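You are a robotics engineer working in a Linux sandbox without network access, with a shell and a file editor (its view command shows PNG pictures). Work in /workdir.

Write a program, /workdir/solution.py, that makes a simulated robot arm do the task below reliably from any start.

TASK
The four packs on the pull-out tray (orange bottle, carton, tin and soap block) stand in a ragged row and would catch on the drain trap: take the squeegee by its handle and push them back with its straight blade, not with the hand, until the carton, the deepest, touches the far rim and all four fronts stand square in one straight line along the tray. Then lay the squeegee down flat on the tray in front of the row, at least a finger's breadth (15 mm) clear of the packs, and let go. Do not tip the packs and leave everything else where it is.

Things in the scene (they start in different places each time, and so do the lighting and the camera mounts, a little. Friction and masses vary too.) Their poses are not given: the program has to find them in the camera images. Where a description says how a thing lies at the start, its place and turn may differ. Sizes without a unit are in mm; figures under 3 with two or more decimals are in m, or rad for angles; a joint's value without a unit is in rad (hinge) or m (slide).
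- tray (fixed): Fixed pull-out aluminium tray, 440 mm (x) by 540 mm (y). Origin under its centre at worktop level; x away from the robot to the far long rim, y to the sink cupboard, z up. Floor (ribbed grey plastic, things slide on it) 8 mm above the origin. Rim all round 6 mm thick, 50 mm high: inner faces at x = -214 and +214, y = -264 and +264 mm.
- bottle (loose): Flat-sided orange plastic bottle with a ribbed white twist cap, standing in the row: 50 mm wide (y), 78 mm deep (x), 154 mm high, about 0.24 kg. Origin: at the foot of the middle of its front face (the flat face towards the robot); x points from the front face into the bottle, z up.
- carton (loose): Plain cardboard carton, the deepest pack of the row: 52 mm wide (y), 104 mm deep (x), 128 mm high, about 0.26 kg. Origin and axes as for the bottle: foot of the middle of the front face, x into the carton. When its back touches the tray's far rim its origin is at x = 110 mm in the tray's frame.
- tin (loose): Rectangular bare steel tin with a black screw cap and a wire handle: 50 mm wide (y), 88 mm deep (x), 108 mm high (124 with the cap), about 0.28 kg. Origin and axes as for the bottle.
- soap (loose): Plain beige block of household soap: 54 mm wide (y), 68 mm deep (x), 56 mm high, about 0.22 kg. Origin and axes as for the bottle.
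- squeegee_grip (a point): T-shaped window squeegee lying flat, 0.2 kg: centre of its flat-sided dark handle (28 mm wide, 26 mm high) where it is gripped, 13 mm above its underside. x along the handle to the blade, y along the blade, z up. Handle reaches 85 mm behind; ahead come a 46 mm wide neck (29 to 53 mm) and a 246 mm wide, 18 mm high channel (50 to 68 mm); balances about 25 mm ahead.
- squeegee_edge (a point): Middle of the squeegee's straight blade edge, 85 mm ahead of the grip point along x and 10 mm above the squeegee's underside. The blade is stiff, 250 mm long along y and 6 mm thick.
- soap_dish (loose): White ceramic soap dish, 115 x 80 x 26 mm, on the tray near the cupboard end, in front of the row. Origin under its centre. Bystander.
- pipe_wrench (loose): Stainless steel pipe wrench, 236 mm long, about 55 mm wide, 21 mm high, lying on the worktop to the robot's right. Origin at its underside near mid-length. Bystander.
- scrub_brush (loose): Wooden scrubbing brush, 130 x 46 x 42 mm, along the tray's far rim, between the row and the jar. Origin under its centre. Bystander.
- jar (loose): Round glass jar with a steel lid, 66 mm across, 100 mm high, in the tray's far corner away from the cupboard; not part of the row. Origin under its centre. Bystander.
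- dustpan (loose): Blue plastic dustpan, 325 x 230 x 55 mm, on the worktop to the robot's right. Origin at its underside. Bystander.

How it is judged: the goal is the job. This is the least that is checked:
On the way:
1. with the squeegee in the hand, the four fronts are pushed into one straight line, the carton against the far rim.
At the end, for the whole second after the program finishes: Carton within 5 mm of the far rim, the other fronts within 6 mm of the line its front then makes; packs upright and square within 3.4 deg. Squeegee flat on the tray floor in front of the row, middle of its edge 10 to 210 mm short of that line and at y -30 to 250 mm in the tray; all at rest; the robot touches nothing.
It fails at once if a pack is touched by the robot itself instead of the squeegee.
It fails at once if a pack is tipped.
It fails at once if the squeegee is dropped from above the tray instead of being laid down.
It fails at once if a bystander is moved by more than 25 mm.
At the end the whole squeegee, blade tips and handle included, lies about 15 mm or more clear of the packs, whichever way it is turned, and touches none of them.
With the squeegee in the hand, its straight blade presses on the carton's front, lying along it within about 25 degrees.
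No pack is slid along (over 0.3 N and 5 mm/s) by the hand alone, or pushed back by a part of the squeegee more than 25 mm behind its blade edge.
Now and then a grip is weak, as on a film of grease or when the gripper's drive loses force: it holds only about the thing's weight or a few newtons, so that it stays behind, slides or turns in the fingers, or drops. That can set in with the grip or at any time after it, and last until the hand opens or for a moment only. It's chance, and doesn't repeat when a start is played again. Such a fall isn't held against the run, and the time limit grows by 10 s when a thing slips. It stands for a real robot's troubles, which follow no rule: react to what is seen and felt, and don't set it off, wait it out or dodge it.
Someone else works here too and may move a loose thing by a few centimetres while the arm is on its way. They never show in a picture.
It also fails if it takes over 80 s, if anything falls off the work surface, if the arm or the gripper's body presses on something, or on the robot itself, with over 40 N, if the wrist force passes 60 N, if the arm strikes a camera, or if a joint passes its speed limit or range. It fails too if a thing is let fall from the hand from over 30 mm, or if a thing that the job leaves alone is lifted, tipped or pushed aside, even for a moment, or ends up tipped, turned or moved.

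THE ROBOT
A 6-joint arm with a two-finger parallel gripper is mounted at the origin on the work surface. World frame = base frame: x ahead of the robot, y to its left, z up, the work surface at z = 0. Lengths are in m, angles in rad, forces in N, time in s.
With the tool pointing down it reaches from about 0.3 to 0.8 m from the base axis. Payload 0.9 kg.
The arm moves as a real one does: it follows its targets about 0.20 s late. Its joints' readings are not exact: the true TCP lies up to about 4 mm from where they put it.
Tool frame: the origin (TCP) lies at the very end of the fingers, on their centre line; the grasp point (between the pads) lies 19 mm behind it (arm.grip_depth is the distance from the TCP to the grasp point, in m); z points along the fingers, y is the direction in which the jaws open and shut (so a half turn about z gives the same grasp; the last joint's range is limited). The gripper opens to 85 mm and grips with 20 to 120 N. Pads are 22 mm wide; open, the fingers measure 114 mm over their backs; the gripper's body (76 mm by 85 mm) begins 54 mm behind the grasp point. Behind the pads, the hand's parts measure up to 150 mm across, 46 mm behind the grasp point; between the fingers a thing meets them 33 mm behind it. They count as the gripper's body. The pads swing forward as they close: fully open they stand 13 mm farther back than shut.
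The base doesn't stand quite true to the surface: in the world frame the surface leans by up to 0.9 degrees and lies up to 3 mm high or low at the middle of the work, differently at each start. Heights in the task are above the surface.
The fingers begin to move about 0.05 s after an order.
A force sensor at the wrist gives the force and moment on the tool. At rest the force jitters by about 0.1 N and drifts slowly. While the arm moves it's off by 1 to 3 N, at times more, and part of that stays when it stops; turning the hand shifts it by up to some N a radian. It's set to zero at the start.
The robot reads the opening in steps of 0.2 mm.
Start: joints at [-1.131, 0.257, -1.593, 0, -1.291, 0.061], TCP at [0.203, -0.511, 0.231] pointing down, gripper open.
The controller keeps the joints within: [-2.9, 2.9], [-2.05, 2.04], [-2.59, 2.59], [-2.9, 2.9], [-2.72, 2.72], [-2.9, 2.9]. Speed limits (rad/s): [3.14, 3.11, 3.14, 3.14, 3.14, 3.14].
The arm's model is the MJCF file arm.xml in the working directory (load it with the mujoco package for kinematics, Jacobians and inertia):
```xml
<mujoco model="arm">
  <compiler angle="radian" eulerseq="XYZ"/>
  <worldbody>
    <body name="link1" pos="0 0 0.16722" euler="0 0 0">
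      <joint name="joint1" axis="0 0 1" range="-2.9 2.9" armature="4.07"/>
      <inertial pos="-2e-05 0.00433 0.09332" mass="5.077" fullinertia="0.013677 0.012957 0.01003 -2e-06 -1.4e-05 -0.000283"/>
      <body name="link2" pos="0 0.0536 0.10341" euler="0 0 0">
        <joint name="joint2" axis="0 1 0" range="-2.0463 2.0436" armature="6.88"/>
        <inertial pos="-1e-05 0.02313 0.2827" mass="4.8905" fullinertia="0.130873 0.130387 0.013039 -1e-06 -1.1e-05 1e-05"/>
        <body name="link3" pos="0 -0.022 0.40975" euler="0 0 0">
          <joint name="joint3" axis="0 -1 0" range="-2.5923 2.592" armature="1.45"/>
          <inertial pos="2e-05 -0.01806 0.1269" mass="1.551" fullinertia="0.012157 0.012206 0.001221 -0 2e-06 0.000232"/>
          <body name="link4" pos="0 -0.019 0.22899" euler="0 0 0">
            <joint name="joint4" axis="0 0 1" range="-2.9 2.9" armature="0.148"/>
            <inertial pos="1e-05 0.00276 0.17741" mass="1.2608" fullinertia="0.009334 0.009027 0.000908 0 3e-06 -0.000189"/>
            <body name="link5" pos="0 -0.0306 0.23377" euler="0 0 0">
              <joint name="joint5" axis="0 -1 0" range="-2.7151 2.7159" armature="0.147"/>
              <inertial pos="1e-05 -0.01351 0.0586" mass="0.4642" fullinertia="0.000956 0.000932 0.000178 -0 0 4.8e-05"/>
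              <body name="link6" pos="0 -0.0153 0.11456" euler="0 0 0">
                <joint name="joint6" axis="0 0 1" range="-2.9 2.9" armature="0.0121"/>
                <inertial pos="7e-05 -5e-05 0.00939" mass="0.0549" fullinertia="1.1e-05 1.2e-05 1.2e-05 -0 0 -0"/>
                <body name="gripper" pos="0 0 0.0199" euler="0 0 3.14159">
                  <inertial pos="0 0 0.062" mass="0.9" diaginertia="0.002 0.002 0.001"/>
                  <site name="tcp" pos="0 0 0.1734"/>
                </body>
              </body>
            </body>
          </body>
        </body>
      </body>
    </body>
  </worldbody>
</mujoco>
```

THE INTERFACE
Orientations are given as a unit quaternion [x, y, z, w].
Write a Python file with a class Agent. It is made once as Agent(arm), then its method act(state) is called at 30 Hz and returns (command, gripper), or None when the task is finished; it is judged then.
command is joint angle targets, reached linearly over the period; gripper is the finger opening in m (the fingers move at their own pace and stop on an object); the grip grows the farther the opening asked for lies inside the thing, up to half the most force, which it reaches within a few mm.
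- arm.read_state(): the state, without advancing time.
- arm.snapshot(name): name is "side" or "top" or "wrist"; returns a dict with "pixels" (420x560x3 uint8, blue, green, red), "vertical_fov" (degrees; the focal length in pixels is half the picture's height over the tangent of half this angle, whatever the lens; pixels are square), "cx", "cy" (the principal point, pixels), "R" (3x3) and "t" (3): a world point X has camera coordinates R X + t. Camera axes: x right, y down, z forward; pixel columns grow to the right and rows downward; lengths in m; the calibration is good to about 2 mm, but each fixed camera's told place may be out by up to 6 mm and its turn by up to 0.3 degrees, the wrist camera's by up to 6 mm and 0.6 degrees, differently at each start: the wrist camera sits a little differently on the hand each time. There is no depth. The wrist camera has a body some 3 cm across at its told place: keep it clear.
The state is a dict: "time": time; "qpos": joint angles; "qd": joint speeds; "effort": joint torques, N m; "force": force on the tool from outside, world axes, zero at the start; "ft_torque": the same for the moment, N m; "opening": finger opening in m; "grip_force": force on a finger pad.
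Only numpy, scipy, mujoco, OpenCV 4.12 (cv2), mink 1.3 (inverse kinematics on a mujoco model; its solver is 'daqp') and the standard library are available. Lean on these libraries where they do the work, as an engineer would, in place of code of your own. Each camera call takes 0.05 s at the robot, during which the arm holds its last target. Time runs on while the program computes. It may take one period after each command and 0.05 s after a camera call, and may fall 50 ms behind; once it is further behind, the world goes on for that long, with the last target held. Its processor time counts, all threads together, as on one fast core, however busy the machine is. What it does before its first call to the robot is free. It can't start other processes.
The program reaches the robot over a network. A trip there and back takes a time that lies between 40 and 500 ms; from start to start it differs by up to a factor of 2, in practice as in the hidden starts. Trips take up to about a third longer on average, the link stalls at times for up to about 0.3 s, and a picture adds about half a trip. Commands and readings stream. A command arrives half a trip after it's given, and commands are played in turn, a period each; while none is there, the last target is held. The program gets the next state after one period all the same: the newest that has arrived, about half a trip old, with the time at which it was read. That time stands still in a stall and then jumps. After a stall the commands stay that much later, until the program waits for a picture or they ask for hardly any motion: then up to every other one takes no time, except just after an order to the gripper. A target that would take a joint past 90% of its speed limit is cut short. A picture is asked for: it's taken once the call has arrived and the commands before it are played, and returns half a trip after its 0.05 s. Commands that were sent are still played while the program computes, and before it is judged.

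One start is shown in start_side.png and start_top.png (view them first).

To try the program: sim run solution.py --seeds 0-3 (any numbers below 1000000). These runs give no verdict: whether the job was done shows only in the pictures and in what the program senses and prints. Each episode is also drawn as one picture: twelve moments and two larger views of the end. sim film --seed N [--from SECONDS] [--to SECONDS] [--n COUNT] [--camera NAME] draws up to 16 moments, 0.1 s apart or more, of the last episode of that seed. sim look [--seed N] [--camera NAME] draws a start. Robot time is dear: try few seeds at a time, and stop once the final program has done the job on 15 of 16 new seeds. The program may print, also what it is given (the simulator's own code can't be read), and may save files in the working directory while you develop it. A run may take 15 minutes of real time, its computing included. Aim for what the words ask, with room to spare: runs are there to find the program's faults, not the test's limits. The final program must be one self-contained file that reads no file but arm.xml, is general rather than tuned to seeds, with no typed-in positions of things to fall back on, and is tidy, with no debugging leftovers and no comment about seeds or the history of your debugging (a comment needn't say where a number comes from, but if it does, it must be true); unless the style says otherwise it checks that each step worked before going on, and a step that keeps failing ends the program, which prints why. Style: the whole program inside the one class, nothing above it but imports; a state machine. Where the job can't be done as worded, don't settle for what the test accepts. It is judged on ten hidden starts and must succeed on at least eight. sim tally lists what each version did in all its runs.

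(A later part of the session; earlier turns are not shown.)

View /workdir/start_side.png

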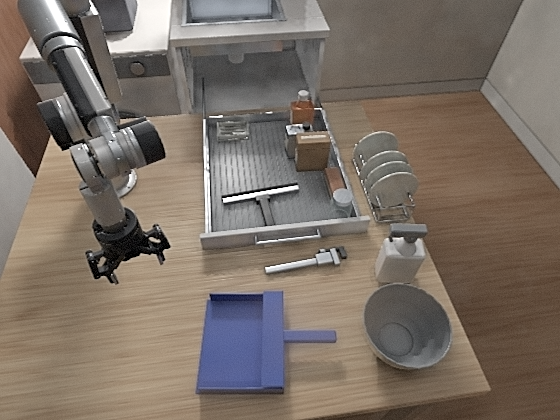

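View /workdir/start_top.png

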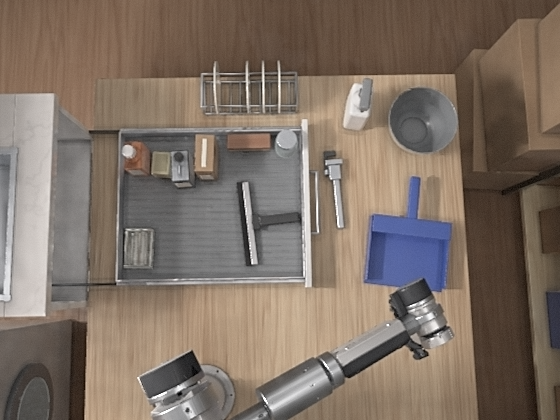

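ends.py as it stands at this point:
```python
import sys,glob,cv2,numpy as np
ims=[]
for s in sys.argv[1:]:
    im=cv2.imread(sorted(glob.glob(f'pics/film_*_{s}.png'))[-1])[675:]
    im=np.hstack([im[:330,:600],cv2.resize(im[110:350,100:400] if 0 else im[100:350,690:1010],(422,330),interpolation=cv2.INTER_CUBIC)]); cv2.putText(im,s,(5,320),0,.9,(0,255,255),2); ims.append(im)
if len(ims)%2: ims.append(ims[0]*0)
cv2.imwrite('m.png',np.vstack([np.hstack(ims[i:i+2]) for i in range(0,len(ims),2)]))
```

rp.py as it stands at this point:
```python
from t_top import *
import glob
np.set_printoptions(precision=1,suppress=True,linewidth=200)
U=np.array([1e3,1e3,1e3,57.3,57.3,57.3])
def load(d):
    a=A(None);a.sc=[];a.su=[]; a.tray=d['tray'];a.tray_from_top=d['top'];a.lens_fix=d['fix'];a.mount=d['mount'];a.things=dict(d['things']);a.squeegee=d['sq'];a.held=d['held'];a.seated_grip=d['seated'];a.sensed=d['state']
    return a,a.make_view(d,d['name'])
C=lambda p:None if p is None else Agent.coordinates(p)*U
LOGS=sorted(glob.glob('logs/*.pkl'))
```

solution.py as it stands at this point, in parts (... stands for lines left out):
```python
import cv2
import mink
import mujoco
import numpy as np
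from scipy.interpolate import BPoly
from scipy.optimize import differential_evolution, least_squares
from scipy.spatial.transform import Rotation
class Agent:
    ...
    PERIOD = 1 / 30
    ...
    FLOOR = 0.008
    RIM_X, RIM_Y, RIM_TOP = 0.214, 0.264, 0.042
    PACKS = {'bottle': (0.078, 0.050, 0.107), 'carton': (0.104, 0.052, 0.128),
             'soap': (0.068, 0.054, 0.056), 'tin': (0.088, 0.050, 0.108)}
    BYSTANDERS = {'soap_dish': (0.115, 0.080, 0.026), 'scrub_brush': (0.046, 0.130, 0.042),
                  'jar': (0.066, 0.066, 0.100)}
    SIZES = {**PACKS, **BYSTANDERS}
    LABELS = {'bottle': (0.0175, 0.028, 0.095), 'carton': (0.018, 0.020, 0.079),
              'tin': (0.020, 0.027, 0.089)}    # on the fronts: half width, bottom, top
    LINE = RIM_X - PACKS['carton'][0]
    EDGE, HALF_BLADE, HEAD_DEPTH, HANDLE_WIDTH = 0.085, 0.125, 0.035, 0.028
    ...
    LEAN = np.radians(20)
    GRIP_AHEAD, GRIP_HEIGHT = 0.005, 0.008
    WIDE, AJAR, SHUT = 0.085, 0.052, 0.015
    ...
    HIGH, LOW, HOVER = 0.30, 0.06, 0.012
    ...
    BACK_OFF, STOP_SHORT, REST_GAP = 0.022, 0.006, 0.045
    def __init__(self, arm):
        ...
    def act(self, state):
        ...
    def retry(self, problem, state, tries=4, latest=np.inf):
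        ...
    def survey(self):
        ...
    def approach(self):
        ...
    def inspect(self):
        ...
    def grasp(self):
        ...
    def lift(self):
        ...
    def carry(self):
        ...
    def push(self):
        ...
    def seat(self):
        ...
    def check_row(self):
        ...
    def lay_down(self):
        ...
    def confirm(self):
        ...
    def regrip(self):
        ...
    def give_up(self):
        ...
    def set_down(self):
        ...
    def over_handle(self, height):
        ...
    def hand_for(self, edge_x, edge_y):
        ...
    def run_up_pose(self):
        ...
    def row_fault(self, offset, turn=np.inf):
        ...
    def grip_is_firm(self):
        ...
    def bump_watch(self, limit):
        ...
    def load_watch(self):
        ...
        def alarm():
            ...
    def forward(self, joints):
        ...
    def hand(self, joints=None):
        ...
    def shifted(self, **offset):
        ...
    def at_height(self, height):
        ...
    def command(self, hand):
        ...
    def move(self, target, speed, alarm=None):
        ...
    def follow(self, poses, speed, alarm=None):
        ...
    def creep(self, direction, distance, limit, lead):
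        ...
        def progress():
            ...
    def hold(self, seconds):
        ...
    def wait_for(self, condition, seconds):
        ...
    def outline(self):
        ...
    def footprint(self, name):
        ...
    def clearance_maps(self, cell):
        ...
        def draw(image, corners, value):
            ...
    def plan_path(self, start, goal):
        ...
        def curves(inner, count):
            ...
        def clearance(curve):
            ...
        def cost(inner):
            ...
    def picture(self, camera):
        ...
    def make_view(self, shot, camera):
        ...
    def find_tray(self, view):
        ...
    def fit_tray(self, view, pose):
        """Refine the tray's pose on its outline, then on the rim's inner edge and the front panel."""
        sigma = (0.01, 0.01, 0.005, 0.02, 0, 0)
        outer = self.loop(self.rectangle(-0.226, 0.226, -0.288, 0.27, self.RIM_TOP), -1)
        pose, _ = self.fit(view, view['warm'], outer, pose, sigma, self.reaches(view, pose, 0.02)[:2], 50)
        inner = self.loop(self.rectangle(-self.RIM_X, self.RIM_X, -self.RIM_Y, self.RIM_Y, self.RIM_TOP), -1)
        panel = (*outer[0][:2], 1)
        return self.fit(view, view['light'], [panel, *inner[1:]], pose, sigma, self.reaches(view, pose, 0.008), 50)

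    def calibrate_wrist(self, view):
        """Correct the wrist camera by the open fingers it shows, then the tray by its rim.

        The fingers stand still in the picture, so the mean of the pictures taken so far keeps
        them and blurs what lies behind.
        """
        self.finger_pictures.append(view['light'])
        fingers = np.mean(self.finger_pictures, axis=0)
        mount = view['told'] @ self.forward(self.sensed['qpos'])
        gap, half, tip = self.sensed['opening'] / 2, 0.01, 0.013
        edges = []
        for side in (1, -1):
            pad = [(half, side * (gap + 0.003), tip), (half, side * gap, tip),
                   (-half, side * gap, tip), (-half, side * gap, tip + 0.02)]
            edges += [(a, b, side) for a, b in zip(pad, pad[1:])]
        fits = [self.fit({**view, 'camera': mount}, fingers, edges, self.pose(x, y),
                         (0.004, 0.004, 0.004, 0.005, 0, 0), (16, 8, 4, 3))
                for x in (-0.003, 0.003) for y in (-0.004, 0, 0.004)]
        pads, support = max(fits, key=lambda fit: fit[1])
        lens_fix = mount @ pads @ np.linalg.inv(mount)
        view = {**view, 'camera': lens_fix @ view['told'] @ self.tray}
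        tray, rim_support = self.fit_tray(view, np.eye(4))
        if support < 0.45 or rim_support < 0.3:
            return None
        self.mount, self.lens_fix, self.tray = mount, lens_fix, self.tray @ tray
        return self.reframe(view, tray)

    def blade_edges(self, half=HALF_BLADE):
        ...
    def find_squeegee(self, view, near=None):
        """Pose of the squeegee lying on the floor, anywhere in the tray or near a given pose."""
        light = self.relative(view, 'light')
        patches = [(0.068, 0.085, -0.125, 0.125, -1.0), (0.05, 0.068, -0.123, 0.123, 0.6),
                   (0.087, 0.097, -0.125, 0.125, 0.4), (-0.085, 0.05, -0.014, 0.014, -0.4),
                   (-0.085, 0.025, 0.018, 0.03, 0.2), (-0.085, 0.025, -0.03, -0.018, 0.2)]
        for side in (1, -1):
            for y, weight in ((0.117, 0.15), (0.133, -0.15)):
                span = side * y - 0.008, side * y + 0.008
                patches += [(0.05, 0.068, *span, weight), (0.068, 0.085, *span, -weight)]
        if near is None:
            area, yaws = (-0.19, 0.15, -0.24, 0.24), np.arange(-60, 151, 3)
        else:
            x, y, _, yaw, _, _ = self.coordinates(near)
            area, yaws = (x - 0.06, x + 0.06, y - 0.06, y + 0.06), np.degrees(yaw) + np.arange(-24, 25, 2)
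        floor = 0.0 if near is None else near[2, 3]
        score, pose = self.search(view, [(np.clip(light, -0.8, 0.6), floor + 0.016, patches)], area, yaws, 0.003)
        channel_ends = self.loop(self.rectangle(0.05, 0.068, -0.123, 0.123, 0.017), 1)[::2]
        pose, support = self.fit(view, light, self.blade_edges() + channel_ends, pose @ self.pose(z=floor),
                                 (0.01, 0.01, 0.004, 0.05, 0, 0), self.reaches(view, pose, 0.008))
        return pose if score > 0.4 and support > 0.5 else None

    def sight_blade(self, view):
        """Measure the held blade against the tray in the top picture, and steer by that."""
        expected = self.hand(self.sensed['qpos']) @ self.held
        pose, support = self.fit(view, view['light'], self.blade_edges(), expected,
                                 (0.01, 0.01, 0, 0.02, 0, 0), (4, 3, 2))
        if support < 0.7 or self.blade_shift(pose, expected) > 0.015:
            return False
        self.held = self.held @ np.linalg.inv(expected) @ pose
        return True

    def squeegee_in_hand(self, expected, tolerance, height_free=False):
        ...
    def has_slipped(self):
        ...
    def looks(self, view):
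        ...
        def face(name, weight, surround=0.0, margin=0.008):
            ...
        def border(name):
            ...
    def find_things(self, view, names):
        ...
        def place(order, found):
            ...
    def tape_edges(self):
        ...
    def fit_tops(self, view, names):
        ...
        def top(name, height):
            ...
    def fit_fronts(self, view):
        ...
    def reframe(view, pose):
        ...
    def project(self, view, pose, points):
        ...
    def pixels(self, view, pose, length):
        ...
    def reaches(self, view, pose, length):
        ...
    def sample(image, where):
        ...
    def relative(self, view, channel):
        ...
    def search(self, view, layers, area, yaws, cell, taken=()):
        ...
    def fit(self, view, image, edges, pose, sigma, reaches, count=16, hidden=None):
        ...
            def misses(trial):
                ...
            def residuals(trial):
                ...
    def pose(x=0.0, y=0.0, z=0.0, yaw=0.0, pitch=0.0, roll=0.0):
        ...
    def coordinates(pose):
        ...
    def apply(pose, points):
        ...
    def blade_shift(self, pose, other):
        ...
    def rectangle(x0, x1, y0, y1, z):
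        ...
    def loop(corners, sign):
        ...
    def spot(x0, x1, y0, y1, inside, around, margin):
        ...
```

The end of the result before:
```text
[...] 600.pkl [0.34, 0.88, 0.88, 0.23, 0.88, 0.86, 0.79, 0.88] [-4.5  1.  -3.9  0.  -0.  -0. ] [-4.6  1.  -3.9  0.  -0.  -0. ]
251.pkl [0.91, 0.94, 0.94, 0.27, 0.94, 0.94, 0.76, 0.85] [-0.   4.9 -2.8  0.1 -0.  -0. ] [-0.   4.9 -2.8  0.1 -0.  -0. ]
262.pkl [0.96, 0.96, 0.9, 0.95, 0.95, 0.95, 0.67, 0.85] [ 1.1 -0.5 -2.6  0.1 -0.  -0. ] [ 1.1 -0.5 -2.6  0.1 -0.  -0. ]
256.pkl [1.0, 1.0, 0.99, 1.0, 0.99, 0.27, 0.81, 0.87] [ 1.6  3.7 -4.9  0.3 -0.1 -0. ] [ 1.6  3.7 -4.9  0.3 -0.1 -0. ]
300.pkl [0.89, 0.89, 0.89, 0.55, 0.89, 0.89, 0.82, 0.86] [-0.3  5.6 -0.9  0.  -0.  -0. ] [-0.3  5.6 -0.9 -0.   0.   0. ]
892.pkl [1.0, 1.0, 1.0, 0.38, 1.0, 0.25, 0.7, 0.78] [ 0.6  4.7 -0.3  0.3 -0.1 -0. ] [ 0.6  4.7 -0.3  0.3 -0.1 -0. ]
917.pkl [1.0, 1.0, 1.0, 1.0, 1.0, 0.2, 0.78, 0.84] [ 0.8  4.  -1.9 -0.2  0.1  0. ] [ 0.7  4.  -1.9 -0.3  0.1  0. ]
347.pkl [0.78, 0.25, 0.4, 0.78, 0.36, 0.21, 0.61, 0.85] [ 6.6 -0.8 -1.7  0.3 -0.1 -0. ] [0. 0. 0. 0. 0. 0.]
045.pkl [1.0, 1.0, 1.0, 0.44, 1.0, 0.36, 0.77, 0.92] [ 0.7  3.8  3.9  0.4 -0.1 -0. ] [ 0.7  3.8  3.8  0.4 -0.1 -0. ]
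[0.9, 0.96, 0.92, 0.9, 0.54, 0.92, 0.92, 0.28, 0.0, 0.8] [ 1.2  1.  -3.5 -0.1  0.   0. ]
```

```bash
cd /workdir; md5sum solution.py; sim run solution.py --seeds 108-109 | grep -v drawn; sim run solution.py --seeds 200-203 | grep -v drawn; python3 ends.py 108 109 200 201 202 203
```

View /workdir/m.png

```text
405758534ee54c8ac2bd41953b2d9052  solution.py
seed 108: ran (32.12 s, 1.6 s of it while the program computed)
  peaks (forces smoothed over 0.04 s; joint_speed as a share of its limit): {'wrist_N': 16.06, 'joint_speed': 0.53}
  printed:
    done: row in line, squeegee 43 mm clear of it
seed 109: ran (25.96 s, 1.18 s of it while the program computed)
  peaks (forces smoothed over 0.04 s; joint_speed as a share of its limit): {'wrist_N': 14.55, 'joint_speed': 0.52}
  printed:
    16.5 s: blade not seen from above; going to push
    17.0 s: blade not seen from above; going to push
    17.6 s: blade not seen from above; going to push
    giving up: blade not seen from above (4 times)
2 run
seed 200: ran (35.25 s, 1.72 s of it while the program computed)
  peaks (forces smoothed over 0.04 s; joint_speed as a share of its limit): {'wrist_N': 29.64, 'joint_speed': 0.59}
  printed:
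    done: row in line, squeegee 43 mm clear of it
seed 201: ran (35.76 s, 2.02 s of it while the program computed)
  peaks (forces smoothed over 0.04 s; joint_speed as a share of its limit): {'wrist_N': 14.78, 'joint_speed': 0.53}
  printed:
    done: row in line, squeegee 43 mm clear of it
seed 202: ran (33.34 s, 1.6 s of it while the program computed)
  peaks (forces smoothed over 0.04 s; joint_speed as a share of its limit): {'wrist_N': 18.67, 'joint_speed': 0.61}
  printed:
    done: row in line, squeegee 43 mm clear of it
seed 203: ran (38.23 s, 1.88 s of it while the program computed)
  peaks (forces smoothed over 0.04 s; joint_speed as a share of its limit): {'wrist_N': 26.11, 'joint_speed': 0.52}
  printed:
    done: row in line, squeegee 42 mm clear of it
4 run
```

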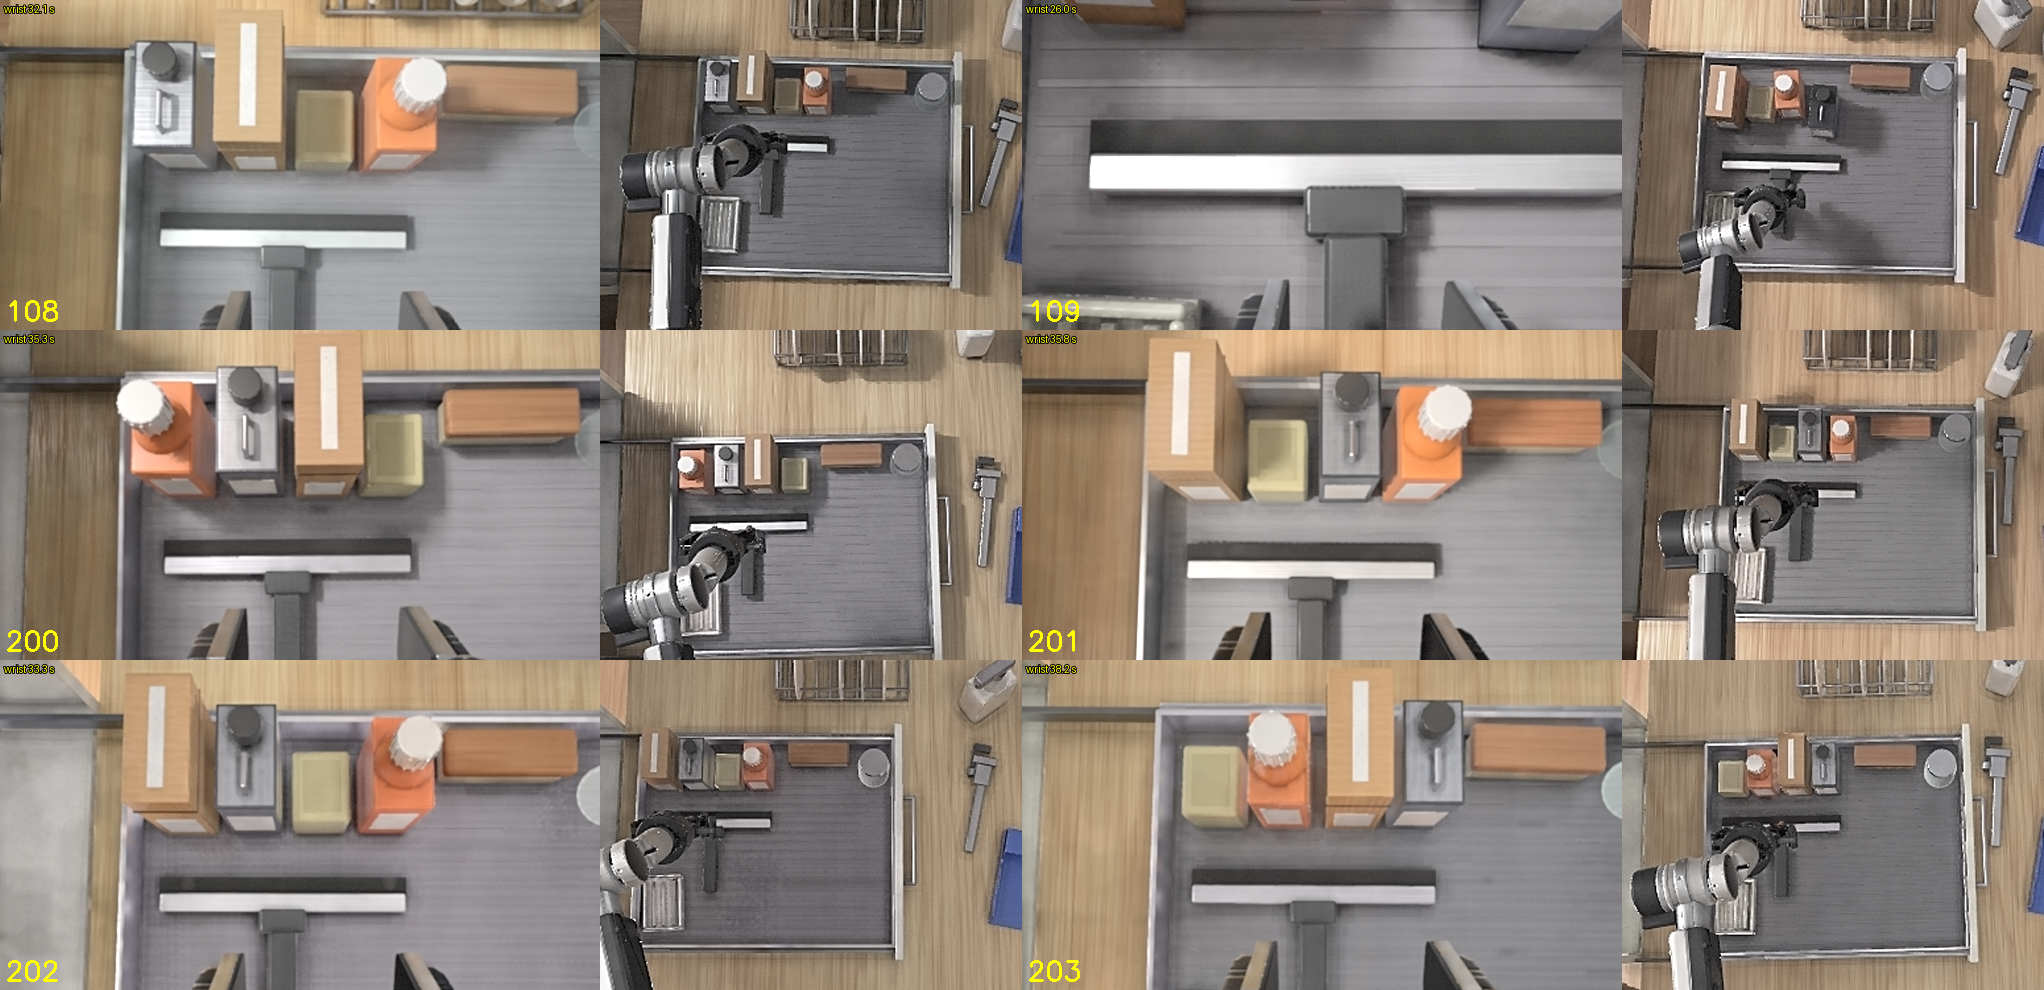

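```bash
cd /workdir; cat > t_t.py <<'E'
from rp import *
ims=[]
for f in LOGS:
    L,T=pickle.load(open(f,'rb')); d=[d for d in L if d['name']=='wrist'][0]
    a,v=load(d); a.find_squeegee; sq0=a.squeegee; v=a.calibrate_wrist(v); sq=a.find_squeegee(v); print(f[-7:],a.su[6:8],'tray-top',(C(a.tray)-C(a.tray_from_top))[:4],'sq wrist-top',(C(sq)-C(sq0))[:4])
    im=d['pixels'].copy()
    for r,col in (((-.214,.214,-.264,.264,.042),(0,255,0)),((-.246,.246,-.288,-.27,.042),(0,0,255))):
        R=a.rectangle(*r); 
        for p,q in zip(R,np.roll(R,1,0)):
            for u in a.project(v,np.eye(4),np.linspace(p,q,60)): cv2.circle(im,tuple(np.rint(u).astype(int)),1,col,-1)
    if f[-7:-4] in('347','892','773','300'): ims.append(cv2.resize(im,None,fx=1.6,fy=1.6,interpolation=cv2.INTER_CUBIC))
cv2.imwrite('m.png',np.vstack([np.hstack(ims[:2]),np.hstack(ims[2:])]))
E
python3 t_t.py
```

View /workdir/m.png

```text
518.pkl [0.54, 0.76] tray-top [-0.9  1.5 -0.3  0.2] sq wrist-top [ 0.5  2.6 -0.4  0. ]
944.pkl [0.8, 0.88] tray-top [-1.2  2.6  1.5 -0.1] sq wrist-top [ 0.6  4.  -0.6 -0.1]
773.pkl [0.59, 0.67] tray-top [-0.1  0.1  4.   0.4] sq wrist-top [ 0.9  3.4  0.5 -0.1]
245.pkl [0.71, 0.87] tray-top [ 7.2 -4.2 -2.1  0.1] sq wrist-top [-0.2  2.7  0.4 -0.3]
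600.pkl [0.79, 0.88] tray-top [-0.2 -5.  -4.4 -0. ] sq wrist-top [ 0.2  2.8  0.  -0.1]
251.pkl [0.76, 0.85] tray-top [ 2.   5.8  3.  -0.2] sq wrist-top [ 0.4  3.2 -1.1  0.2]
262.pkl [0.67, 0.85] tray-top [-7.2 -6.1 -5.7  0.3] sq wrist-top [ 1.   4.2  0.1 -0.1]
256.pkl [0.81, 0.87] tray-top [ 1.   4.6 -2.2  0. ] sq wrist-top [0.  3.  0.8 0.1]
300.pkl [0.82, 0.86] tray-top [ 3.3 -1.1  1.9 -0.3] sq wrist-top [ 1.5  3.6  0.1 -0.1]
892.pkl [0.7, 0.78] tray-top [ 1.8 11.3  1.8  0.1] sq wrist-top [ 0.2  2.7 -0.2 -0.3]
917.pkl [0.78, 0.84] tray-top [-0.5  1.1 -0.1 -0.2] sq wrist-top [-1.1  4.1 -0.9 -0.3]
347.pkl [0.61, 0.85] tray-top [ 5.1 -4.2  0.3 -0.4] sq wrist-top [-0.1 21.2 -0.7  0.3]
045.pkl [0.77, 0.92] tray-top [ 0.7  7.1 -2.3  0.2] sq wrist-top [ 0.1  3.6 -2.5  0.3]
```

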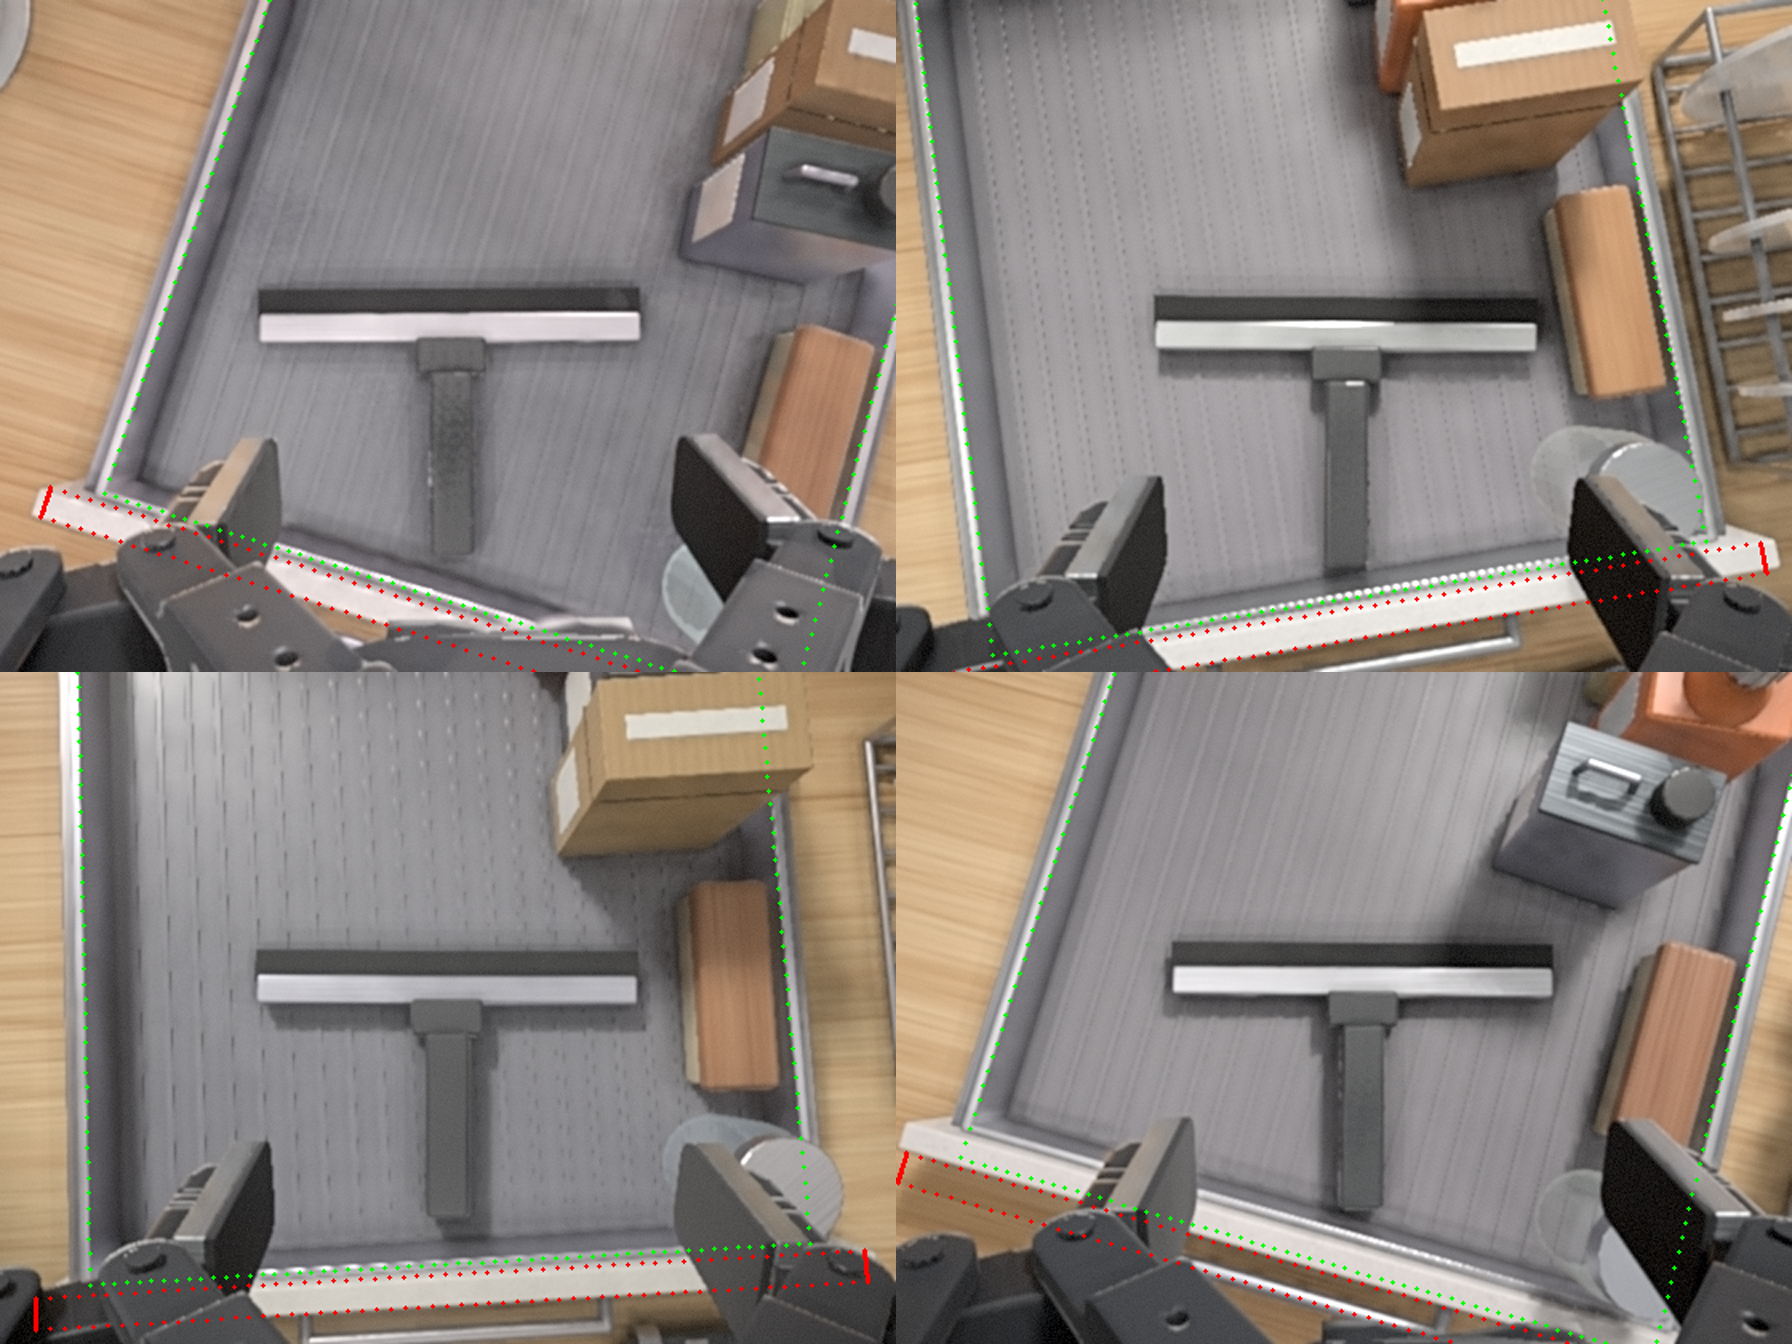

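```bash
cd /workdir; cp solution.py v2.py; python3 - <<'E'
s=open('solution.py').read()
def R(a,b):
    global s
    assert a in s,a
    s=s.replace(a,b)
def between(a,b,new):
    global s
    i=s.index(a); j=s.index(b,i); s=s[:i]+new+s[j:]
R("""        tray, rim_support = self.fit_tray(view, np.eye(4))
""","""        fits = [self.fit_tray(view, self.pose(y=y)) for y in (0, -0.008, 0.008, -0.016, 0.016)]
        tray, rim_support = max(fits, key=lambda fit: fit[1])
""")
R("[panel, *inner[1:]], pose","[panel, *inner], pose")
between("        pose, support = self.fit(view, view['light'], self.blade_edges(), expected,","        self.held = self.held @","""        pose = self.find_squeegee(view, near=expected)
        if pose is None or self.blade_shift(pose, expected) > 0.03:
            return False
        pose[2, 3] = expected[2, 3]
""")
R('"""Pose of the squeegee lying on the floor, anywhere in the tray or near a given pose."""','"""Level pose of the squeegee, anywhere on the tray\'s floor or near a given pose."""')
open('solution.py','w').write(s)
E
export OMP_NUM_THREADS=1; sed -i 's/a.su\[6:8\]/a.su[7:16:2]/' t_t.py; python3 t_t.py; python3 - <<'E'
from rp import *
import v2
for f in LOGS:
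    L,T=pickle.load(open(f,'rb'))
    o=v2.Agent(None); o.tray_from_top=np.eye(4); t0=o.find_tray(o.make_view(L[0],'top')); a=A(None);a.sc=[];a.su=[]; t1=a.find_tray(a.make_view(L[0],'top')); print(f[-7:],'tray',(C(t1)-C(t0))[:4],a.su[-1],end=' ')
    for d in L:
        if d['tag']=='push' and d['name']=='top':
            a,v=load(d); v2.Agent.sight_blade(a,v); h=C(a.held); r=[]
            for off in (0,.02):
                a,v=load(d); a.held=a.held@a.pose(off/3,off); r.append((a.sight_blade(v),a.sc[-1],a.su[-1],(C(a.held)-h)[[0,1,3]]))
            print(*r,end='')
    print()
E
python3 t_top.py 1 36 | grep ribs | cut -c1-130
```

```text
518.pkl [0.64, 0.65, 0.64, 0.64, 0.63] tray-top [-0.9  4.5 -0.1  0.3] sq wrist-top [ 0.2 -0.3 -0.6 -0.1]
944.pkl [0.62, 0.62, 0.62, 0.58, 0.62] tray-top [-1.2  2.6  1.5 -0.1] sq wrist-top [ 0.5  4.  -0.6 -0.2]
773.pkl [0.62, 0.62, 0.62, 0.5, 0.52] tray-top [-0.2  3.7  4.1  0.5] sq wrist-top [ 0.8 -0.2  0.4 -0.1]
245.pkl [0.67, 0.72, 0.73, 0.72, 0.59] tray-top [ 7.2 -1.7 -2.1  0.1] sq wrist-top [-0.1  0.1  0.4 -0.2]
600.pkl [0.65, 0.65, 0.65, 0.65, 0.66] tray-top [-0.2 18.7 -4.4 -0.1] sq wrist-top [  0.3 -20.9   0.1  -0.1]
251.pkl [0.61, 0.55, 0.61, 0.55, 0.61] tray-top [ 2.   5.8  3.  -0.2] sq wrist-top [ 0.4  3.2 -1.1  0.2]
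262.pkl [0.63, 0.63, 0.63, 0.63, 0.67] tray-top [-7.1 17.9 -5.8  0.2] sq wrist-top [  1.  -19.8   0.2  -0. ]
256.pkl [0.61, 0.61, 0.61, 0.6, 0.61] tray-top [ 1.1  4.6 -2.2 -0. ] sq wrist-top [0.  2.9 0.8 0.1]
300.pkl [0.62, 0.62, 0.62, 0.61, 0.62] tray-top [ 3.3 -1.1  1.9 -0.3] sq wrist-top [ 1.5  3.6  0.1 -0.1]
892.pkl [0.57, 0.54, 0.57, 0.54, 0.56] tray-top [ 1.8 11.4  1.9  0.1] sq wrist-top [ 0.2  2.7 -0.2 -0.3]
917.pkl [0.61, 0.61, 0.62, 0.59, 0.61] tray-top [-0.5  1.1 -0.1 -0.2] sq wrist-top [-1.1  4.1 -0.9 -0.3]
347.pkl [0.58, 0.58, 0.66, 0.58, 0.66] tray-top [ 5.3 15.1  0.2 -0.5] sq wrist-top [-0.1  2.  -0.7  0.4]
045.pkl [0.71, 0.55, 0.71, 0.55, 0.71] tray-top [ 1.   9.9 -2.2  0. ] sq wrist-top [ 0.2  0.7 -2.6  0.5]
518.pkl tray [-0.  -0.   0.1  0. ] 0.89 (True, 0.92, 1.0, array([-0.1, -0.3,  0.1])) (True, 0.9, 1.0, array([-0.1, -0.3,  0.1]))
944.pkl tray [-0.  -0.1  0.1 -0. ] 0.96 (True, 0.86, 1.0, array([-0.1, -0.4,  0. ])) (True, 0.84, 1.0, array([-0.1, -0.4,  0. ]))
773.pkl tray [ 0.   0.2 -0.5  0. ] 0.99 (True, 1.19, 1.0, array([-0.2, -0.3,  0.1])) (True, 1.17, 1.0, array([-0.2, -0.2,  0.1]))(True, 1.14, 1.0, array([-0.1, -0.2,  0.1])) (True, 1.11, 1.0, array([-0.2, -0.2,  0.1]))
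245.pkl tray [ 0.   0.1 -0.2  0. ] 0.96 (True, 0.89, 1.0, array([0. , 0.2, 0.2])) (True, 0.88, 1.0, array([0. , 0.2, 0.2]))
600.pkl tray [ 0.   0.1 -0.3  0. ] 0.97 (True, 1.0, 1.0, array([ 0.1,  1. , -0.1])) (True, 0.99, 1.0, array([ 0.1,  0.9, -0.1]))
251.pkl tray [-0.  0. -0.  0.] 0.96 (True, 0.86, 1.0, array([-0.3, -0.1, -0. ])) (True, 0.89, 1.0, array([-0.3, -0. , -0. ]))(True, 0.87, 0.9, array([-0.2, -0.2,  0. ])) (True, 0.84, 0.9, array([-0.2, -0.2,  0. ]))
262.pkl tray [-0.  -0.1  0.3  0. ] 0.92 (True, 0.86, 1.0, array([-0.2, -0.7,  0. ])) (True, 0.86, 1.0, array([-0.2, -0.7,  0. ]))
256.pkl tray [ 0.   0.1 -0.4 -0. ] 0.99 (True, 1.08, 1.0, array([-0.2, -0.4, -0. ])) (True, 1.05, 1.0, array([-0.1, -0.4, -0. ]))(True, 1.11, 1.0, array([-0.2,  2.1, -0.1])) (True, 1.09, 1.0, array([-0.1,  2. , -0. ]))
300.pkl tray [ 0.1  0.2 -0.5 -0. ] 0.97 (True, 0.91, 1.0, array([ 0.1,  0.5, -0.1])) (True, 0.93, 1.0, array([ 0.1,  0.5, -0.1]))
892.pkl tray [-0.   0.1 -0.1 -0. ] 0.92 
917.pkl tray [ 0.  0. -0. -0.] 0.87 
347.pkl tray [ 0.1  0.2 -0.5 -0. ] 0.98 
045.pkl tray [ 0.1  0.3 -0.6 -0. ] 0.96 (True, 1.25, 1.0, array([0.1, 0.6, 0. ])) (True, 1.21, 1.0, array([0.1, 0.5, 0.1]))
1 ribs 0.05 [0.54, 1.06, 1.7, 1.86, 1.69, 0.7, 0.85, 1.11, 1.35, 1.35, 1.11] [0.76, 0.92] [] [(87, 145, -3), (82, 209, 3), (-180, 
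2 ribs -0.15 [0.61, 1.08, 1.55, 1.95, 1.55, 0.56, 0.82, 0.9, 1.35, 1.35, 0.9] [0.94, 0.98] [] [(65, 208, -3), (56, 7, 1), (-192, 2
3 ribs -0.05 [0.56, 1.11, 1.41, 1.94, 1.35, 0.66, 0.73, 1.0, 1.49, 1.49, 1.0] [0.91, 0.98] [] [(84, 143, -4), (70, 8, 1), (-192, 2
4 ribs -0.25 [0.59, 1.22, 1.39, 1.99, 1.54, 0.63, 0.7, 0.98, 1.3, 1.3, 0.98] [0.82, 0.98] [] [(55, 207, 1), (91, 76, 4), (-187, 20
5 ribs -0.3 [0.51, 0.95, 1.58, 1.88, 1.59, 0.64, 0.53, 0.8, 1.29, 1.29, 0.8] [0.94, 0.9] [] [(68, 9, 3), (91, 145, 5), (-180, 212,
6 ribs 0.85 [0.49, 0.91, 1.67, 2.03, 1.76, 0.52, 0.48, 1.0, 1.22, 1.22, 1.0] [0.79, 0.96] [] [(80, 10, -4), (52, 80, 4), (-191, 21
7 ribs -0.25 [0.61, 1.12, 1.56, 1.87, 1.65, 0.71, 0.71, 0.87, 1.35, 1.35, 0.87] [0.99, 0.99] [] [(46, 14, -4), (77, 212, 0), (-185
8 ribs -0.2 [0.58, 1.2, 1.49, 1.86, 1.48, 0.76, 0.76, 0.85, 1.44, 1.44, 0.85] [0.98, 0.92] [] [(67, 9, -3), (58, 73, -3), (-183, 2
9 ribs 0.25 [0.51, 0.94, 1.62, 1.87, 1.63, 0.58, 0.61, 1.06, 1.47, 1.47, 1.06] [0.93, 0.95] [] [(64, 211, 0), (72, 74, 4), (-179, 
10 ribs 0.2 [0.55, 0.92, 1.56, 1.82, 1.38, 0.63, 0.65, 0.98, 1.04, 1.04, 0.98] [0.92, 0.98] [] [(80, 11, 4), (89, 73, 4), (-189, 2
11 ribs -0.2 [0.57, 1.08, 1.58, 1.67, 1.56, 0.56, 0.9, 1.05, 1.3, 1.3, 1.05] [0.93, 0.92] [] [(92, 74, -1), (86, 211, 0), (-191, 2
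12 ribs 0.05 [0.53, 1.03, 1.59, 1.78, 1.84, 0.63, 0.88, 0.85, 1.34, 1.34, 0.85] [0.74, 0.98] [] [(59, 209, -6), (62, 12, 4), (-184
13 ribs -0.5 [0.49, 0.94, 1.53, 1.87, 1.68, 0.62, 0.55, 1.09, 1.16, 1.16, 1.09] [0.74, 0.98] [] [(87, 210, 5), (77, 8, 0), (-179, 
14 ribs -0.25 [0.52, 0.96, 1.65, 1.92, 1.41, 0.62, 0.65, 0.82, 1.22, 1.22, 0.82] [0.77, 0.83] [] [(58, 12, -4), (94, 144, -3), (-1
15 ribs 0.25 [0.44, 0.94, 1.54, 1.86, 1.67, 0.57, 0.77, 1.03, 1.24, 1.24, 1.03] [0.74, 0.97] [] [(49, 146, 5), (85, 79, 4), (-189,
16 ribs 0.1 [0.53, 1.14, 1.52, 1.84, 1.56, 0.65, 0.68, 0.8, 0.92, 1.1, 0.72] [0.75, 0.96] [] [(91, 15, 2), (57, 80, 1), (-183, 212
17 ribs -0.35 [0.51, 0.99, 1.56, 1.9, 1.49, 0.66, 0.53, 0.94, 1.18, 1.18, 0.94] [0.99, 0.96] [] [(72, 207, -4), (78, 10, 3), (-187
18 ribs 0.35 [0.5, 1.04, 1.55, 1.77, 1.43, 0.46, 0.67, 1.04, 1.31, 1.31, 1.04] [0.75, 0.86] [] [(80, 11, -4), (93, 141, 4), (-186,
19 ribs 0.0 [0.5, 0.95, 1.44, 1.87, 1.38, 0.6, 0.49, 0.95, 1.27, 1.27, 0.95] [0.91, 0.93] [] [(78, 212, 4), (92, 77, 1), (-187, 21
20 ribs -0.35 [0.51, 1.04, 1.61, 2.02, 1.77, 0.71, 0.78, 1.11, 1.46, 1.46, 1.11] [0.82, 0.98] [] [(48, 144, 0), (78, 74, -4), (-17
21 ribs 0.0 [0.39, 0.86, 1.67, 1.35, 1.34, 0.62, 0.5, 1.03, 1.17, 1.17, 1.03] [0.95, 0.92] [] [(89, 143, 3), (93, 208, -3), (-187,
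22 ribs 0.0 [0.52, 0.99, 1.45, 1.94, 1.9, 0.72, 0.67, 1.14, 1.39, 1.39, 1.14] [0.82, 0.93] [] [(56, 146, 0), (90, 15, -2), (-186, 
23 ribs -0.25 [0.57, 1.14, 1.65, 1.93, 1.65, 0.62, 0.45, 1.07, 1.1, 1.1, 1.07] [0.96, 0.99] [] [(78, 210, -1), (57, 8, 0), (-182, 
24 ribs -0.05 [0.58, 1.1, 1.58, 1.88, 1.48, 0.49, 0.56, 0.89, 1.31, 1.31, 0.89] [0.97, 0.96] [] [(82, 77, 1), (90, 7, -4), (-185, 
25 ribs 0.15 [0.41, 0.87, 1.45, 1.85, 1.69, 0.51, 0.6, 1.06, 1.09, 1.09, 1.06] [0.81, 0.96] [] [(86, 85, -11), (96, 12, 4), (-189,
26 ribs -0.05 [0.52, 1.04, 1.54, 2.01, 1.48, 0.47, 0.52, 1.07, 1.32, 1.32, 1.07] [0.77, 0.97] [] [(72, 76, -3), (78, 8, 0), (-185,
27 ribs -0.1 [0.6, 1.06, 1.59, 1.91, 1.51, 0.63, 0.7, 0.96, 1.49, 1.49, 0.96] [0.79, 0.9] [] [(46, 11, 0), (68, 75, 4), (-179, 208
28 ribs 0.65 [0.51, 1.12, 1.52, 1.74, 1.35, 0.62, 0.76, 0.99, 1.08, 1.08, 0.99] [0.81, 0.92] [] [(64, 80, 0), (77, 206, -4), (-179
29 ribs 0.15 [0.52, 1.16, 1.59, 1.96, 1.56, 0.56, 0.65, 0.99, 1.32, 1.32, 0.99] [0.74, 0.99] [] [(85, 79, -4), (77, 142, 4), (-191
30 ribs 0.25 [0.51, 1.01, 1.55, 1.88, 1.57, 0.61, 0.73, 1.05, 1.12, 1.12, 1.05] [0.76, 0.95] [] [(72, 145, 1), (64, 9, -1), (-187,
31 ribs 0.05 [0.59, 1.1, 1.63, 2.04, 1.56, 0.62, 0.85, 1.09, 1.35, 1.35, 1.09] [0.87, 0.94] [] [(80, 9, -4), (95, 73, 4), (-187, 2
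32 ribs -0.1 [0.45, 1.28, 1.78, 1.79, 1.44, 0.67, 0.6, 0.92, 1.09, 1.09, 0.92] [0.9, 0.96] [] [(68, 143, 0), (50, 208, 4), (-188, 
33 ribs 0.15 [0.59, 1.08, 1.65, 1.85, 1.41, 0.62, 0.57, 0.98, 1.15, 1.15, 0.98] [0.98, 0.96] [] [(85, 10, 0), (60, 73, -1), (-190,
34 ribs -0.2 [0.49, 0.87, 1.6, 1.89, 1.41, 0.67, 0.61, 1.05, 1.08, 1.08, 1.05] [0.96, 0.98] [] [(91, 79, 1), (90, 146, -3), (-185,
35 ribs -0.2 [0.44, 0.94, 1.35, 1.85, 1.43, 0.64, 0.59, 0.99, 1.27, 1.27, 0.99] [0.84, 0.99] [] [(75, 209, 1), (89, 75, -1), (-190
36 ribs 0.5 [0.48, 1.06, 1.61, 1.64, 1.47, 0.72, 0.51, 0.89, 1.31, 1.31, 0.89] [0.9, 0.96] [] [(73, 11, -4), (62, 209, 5), (-191,
```

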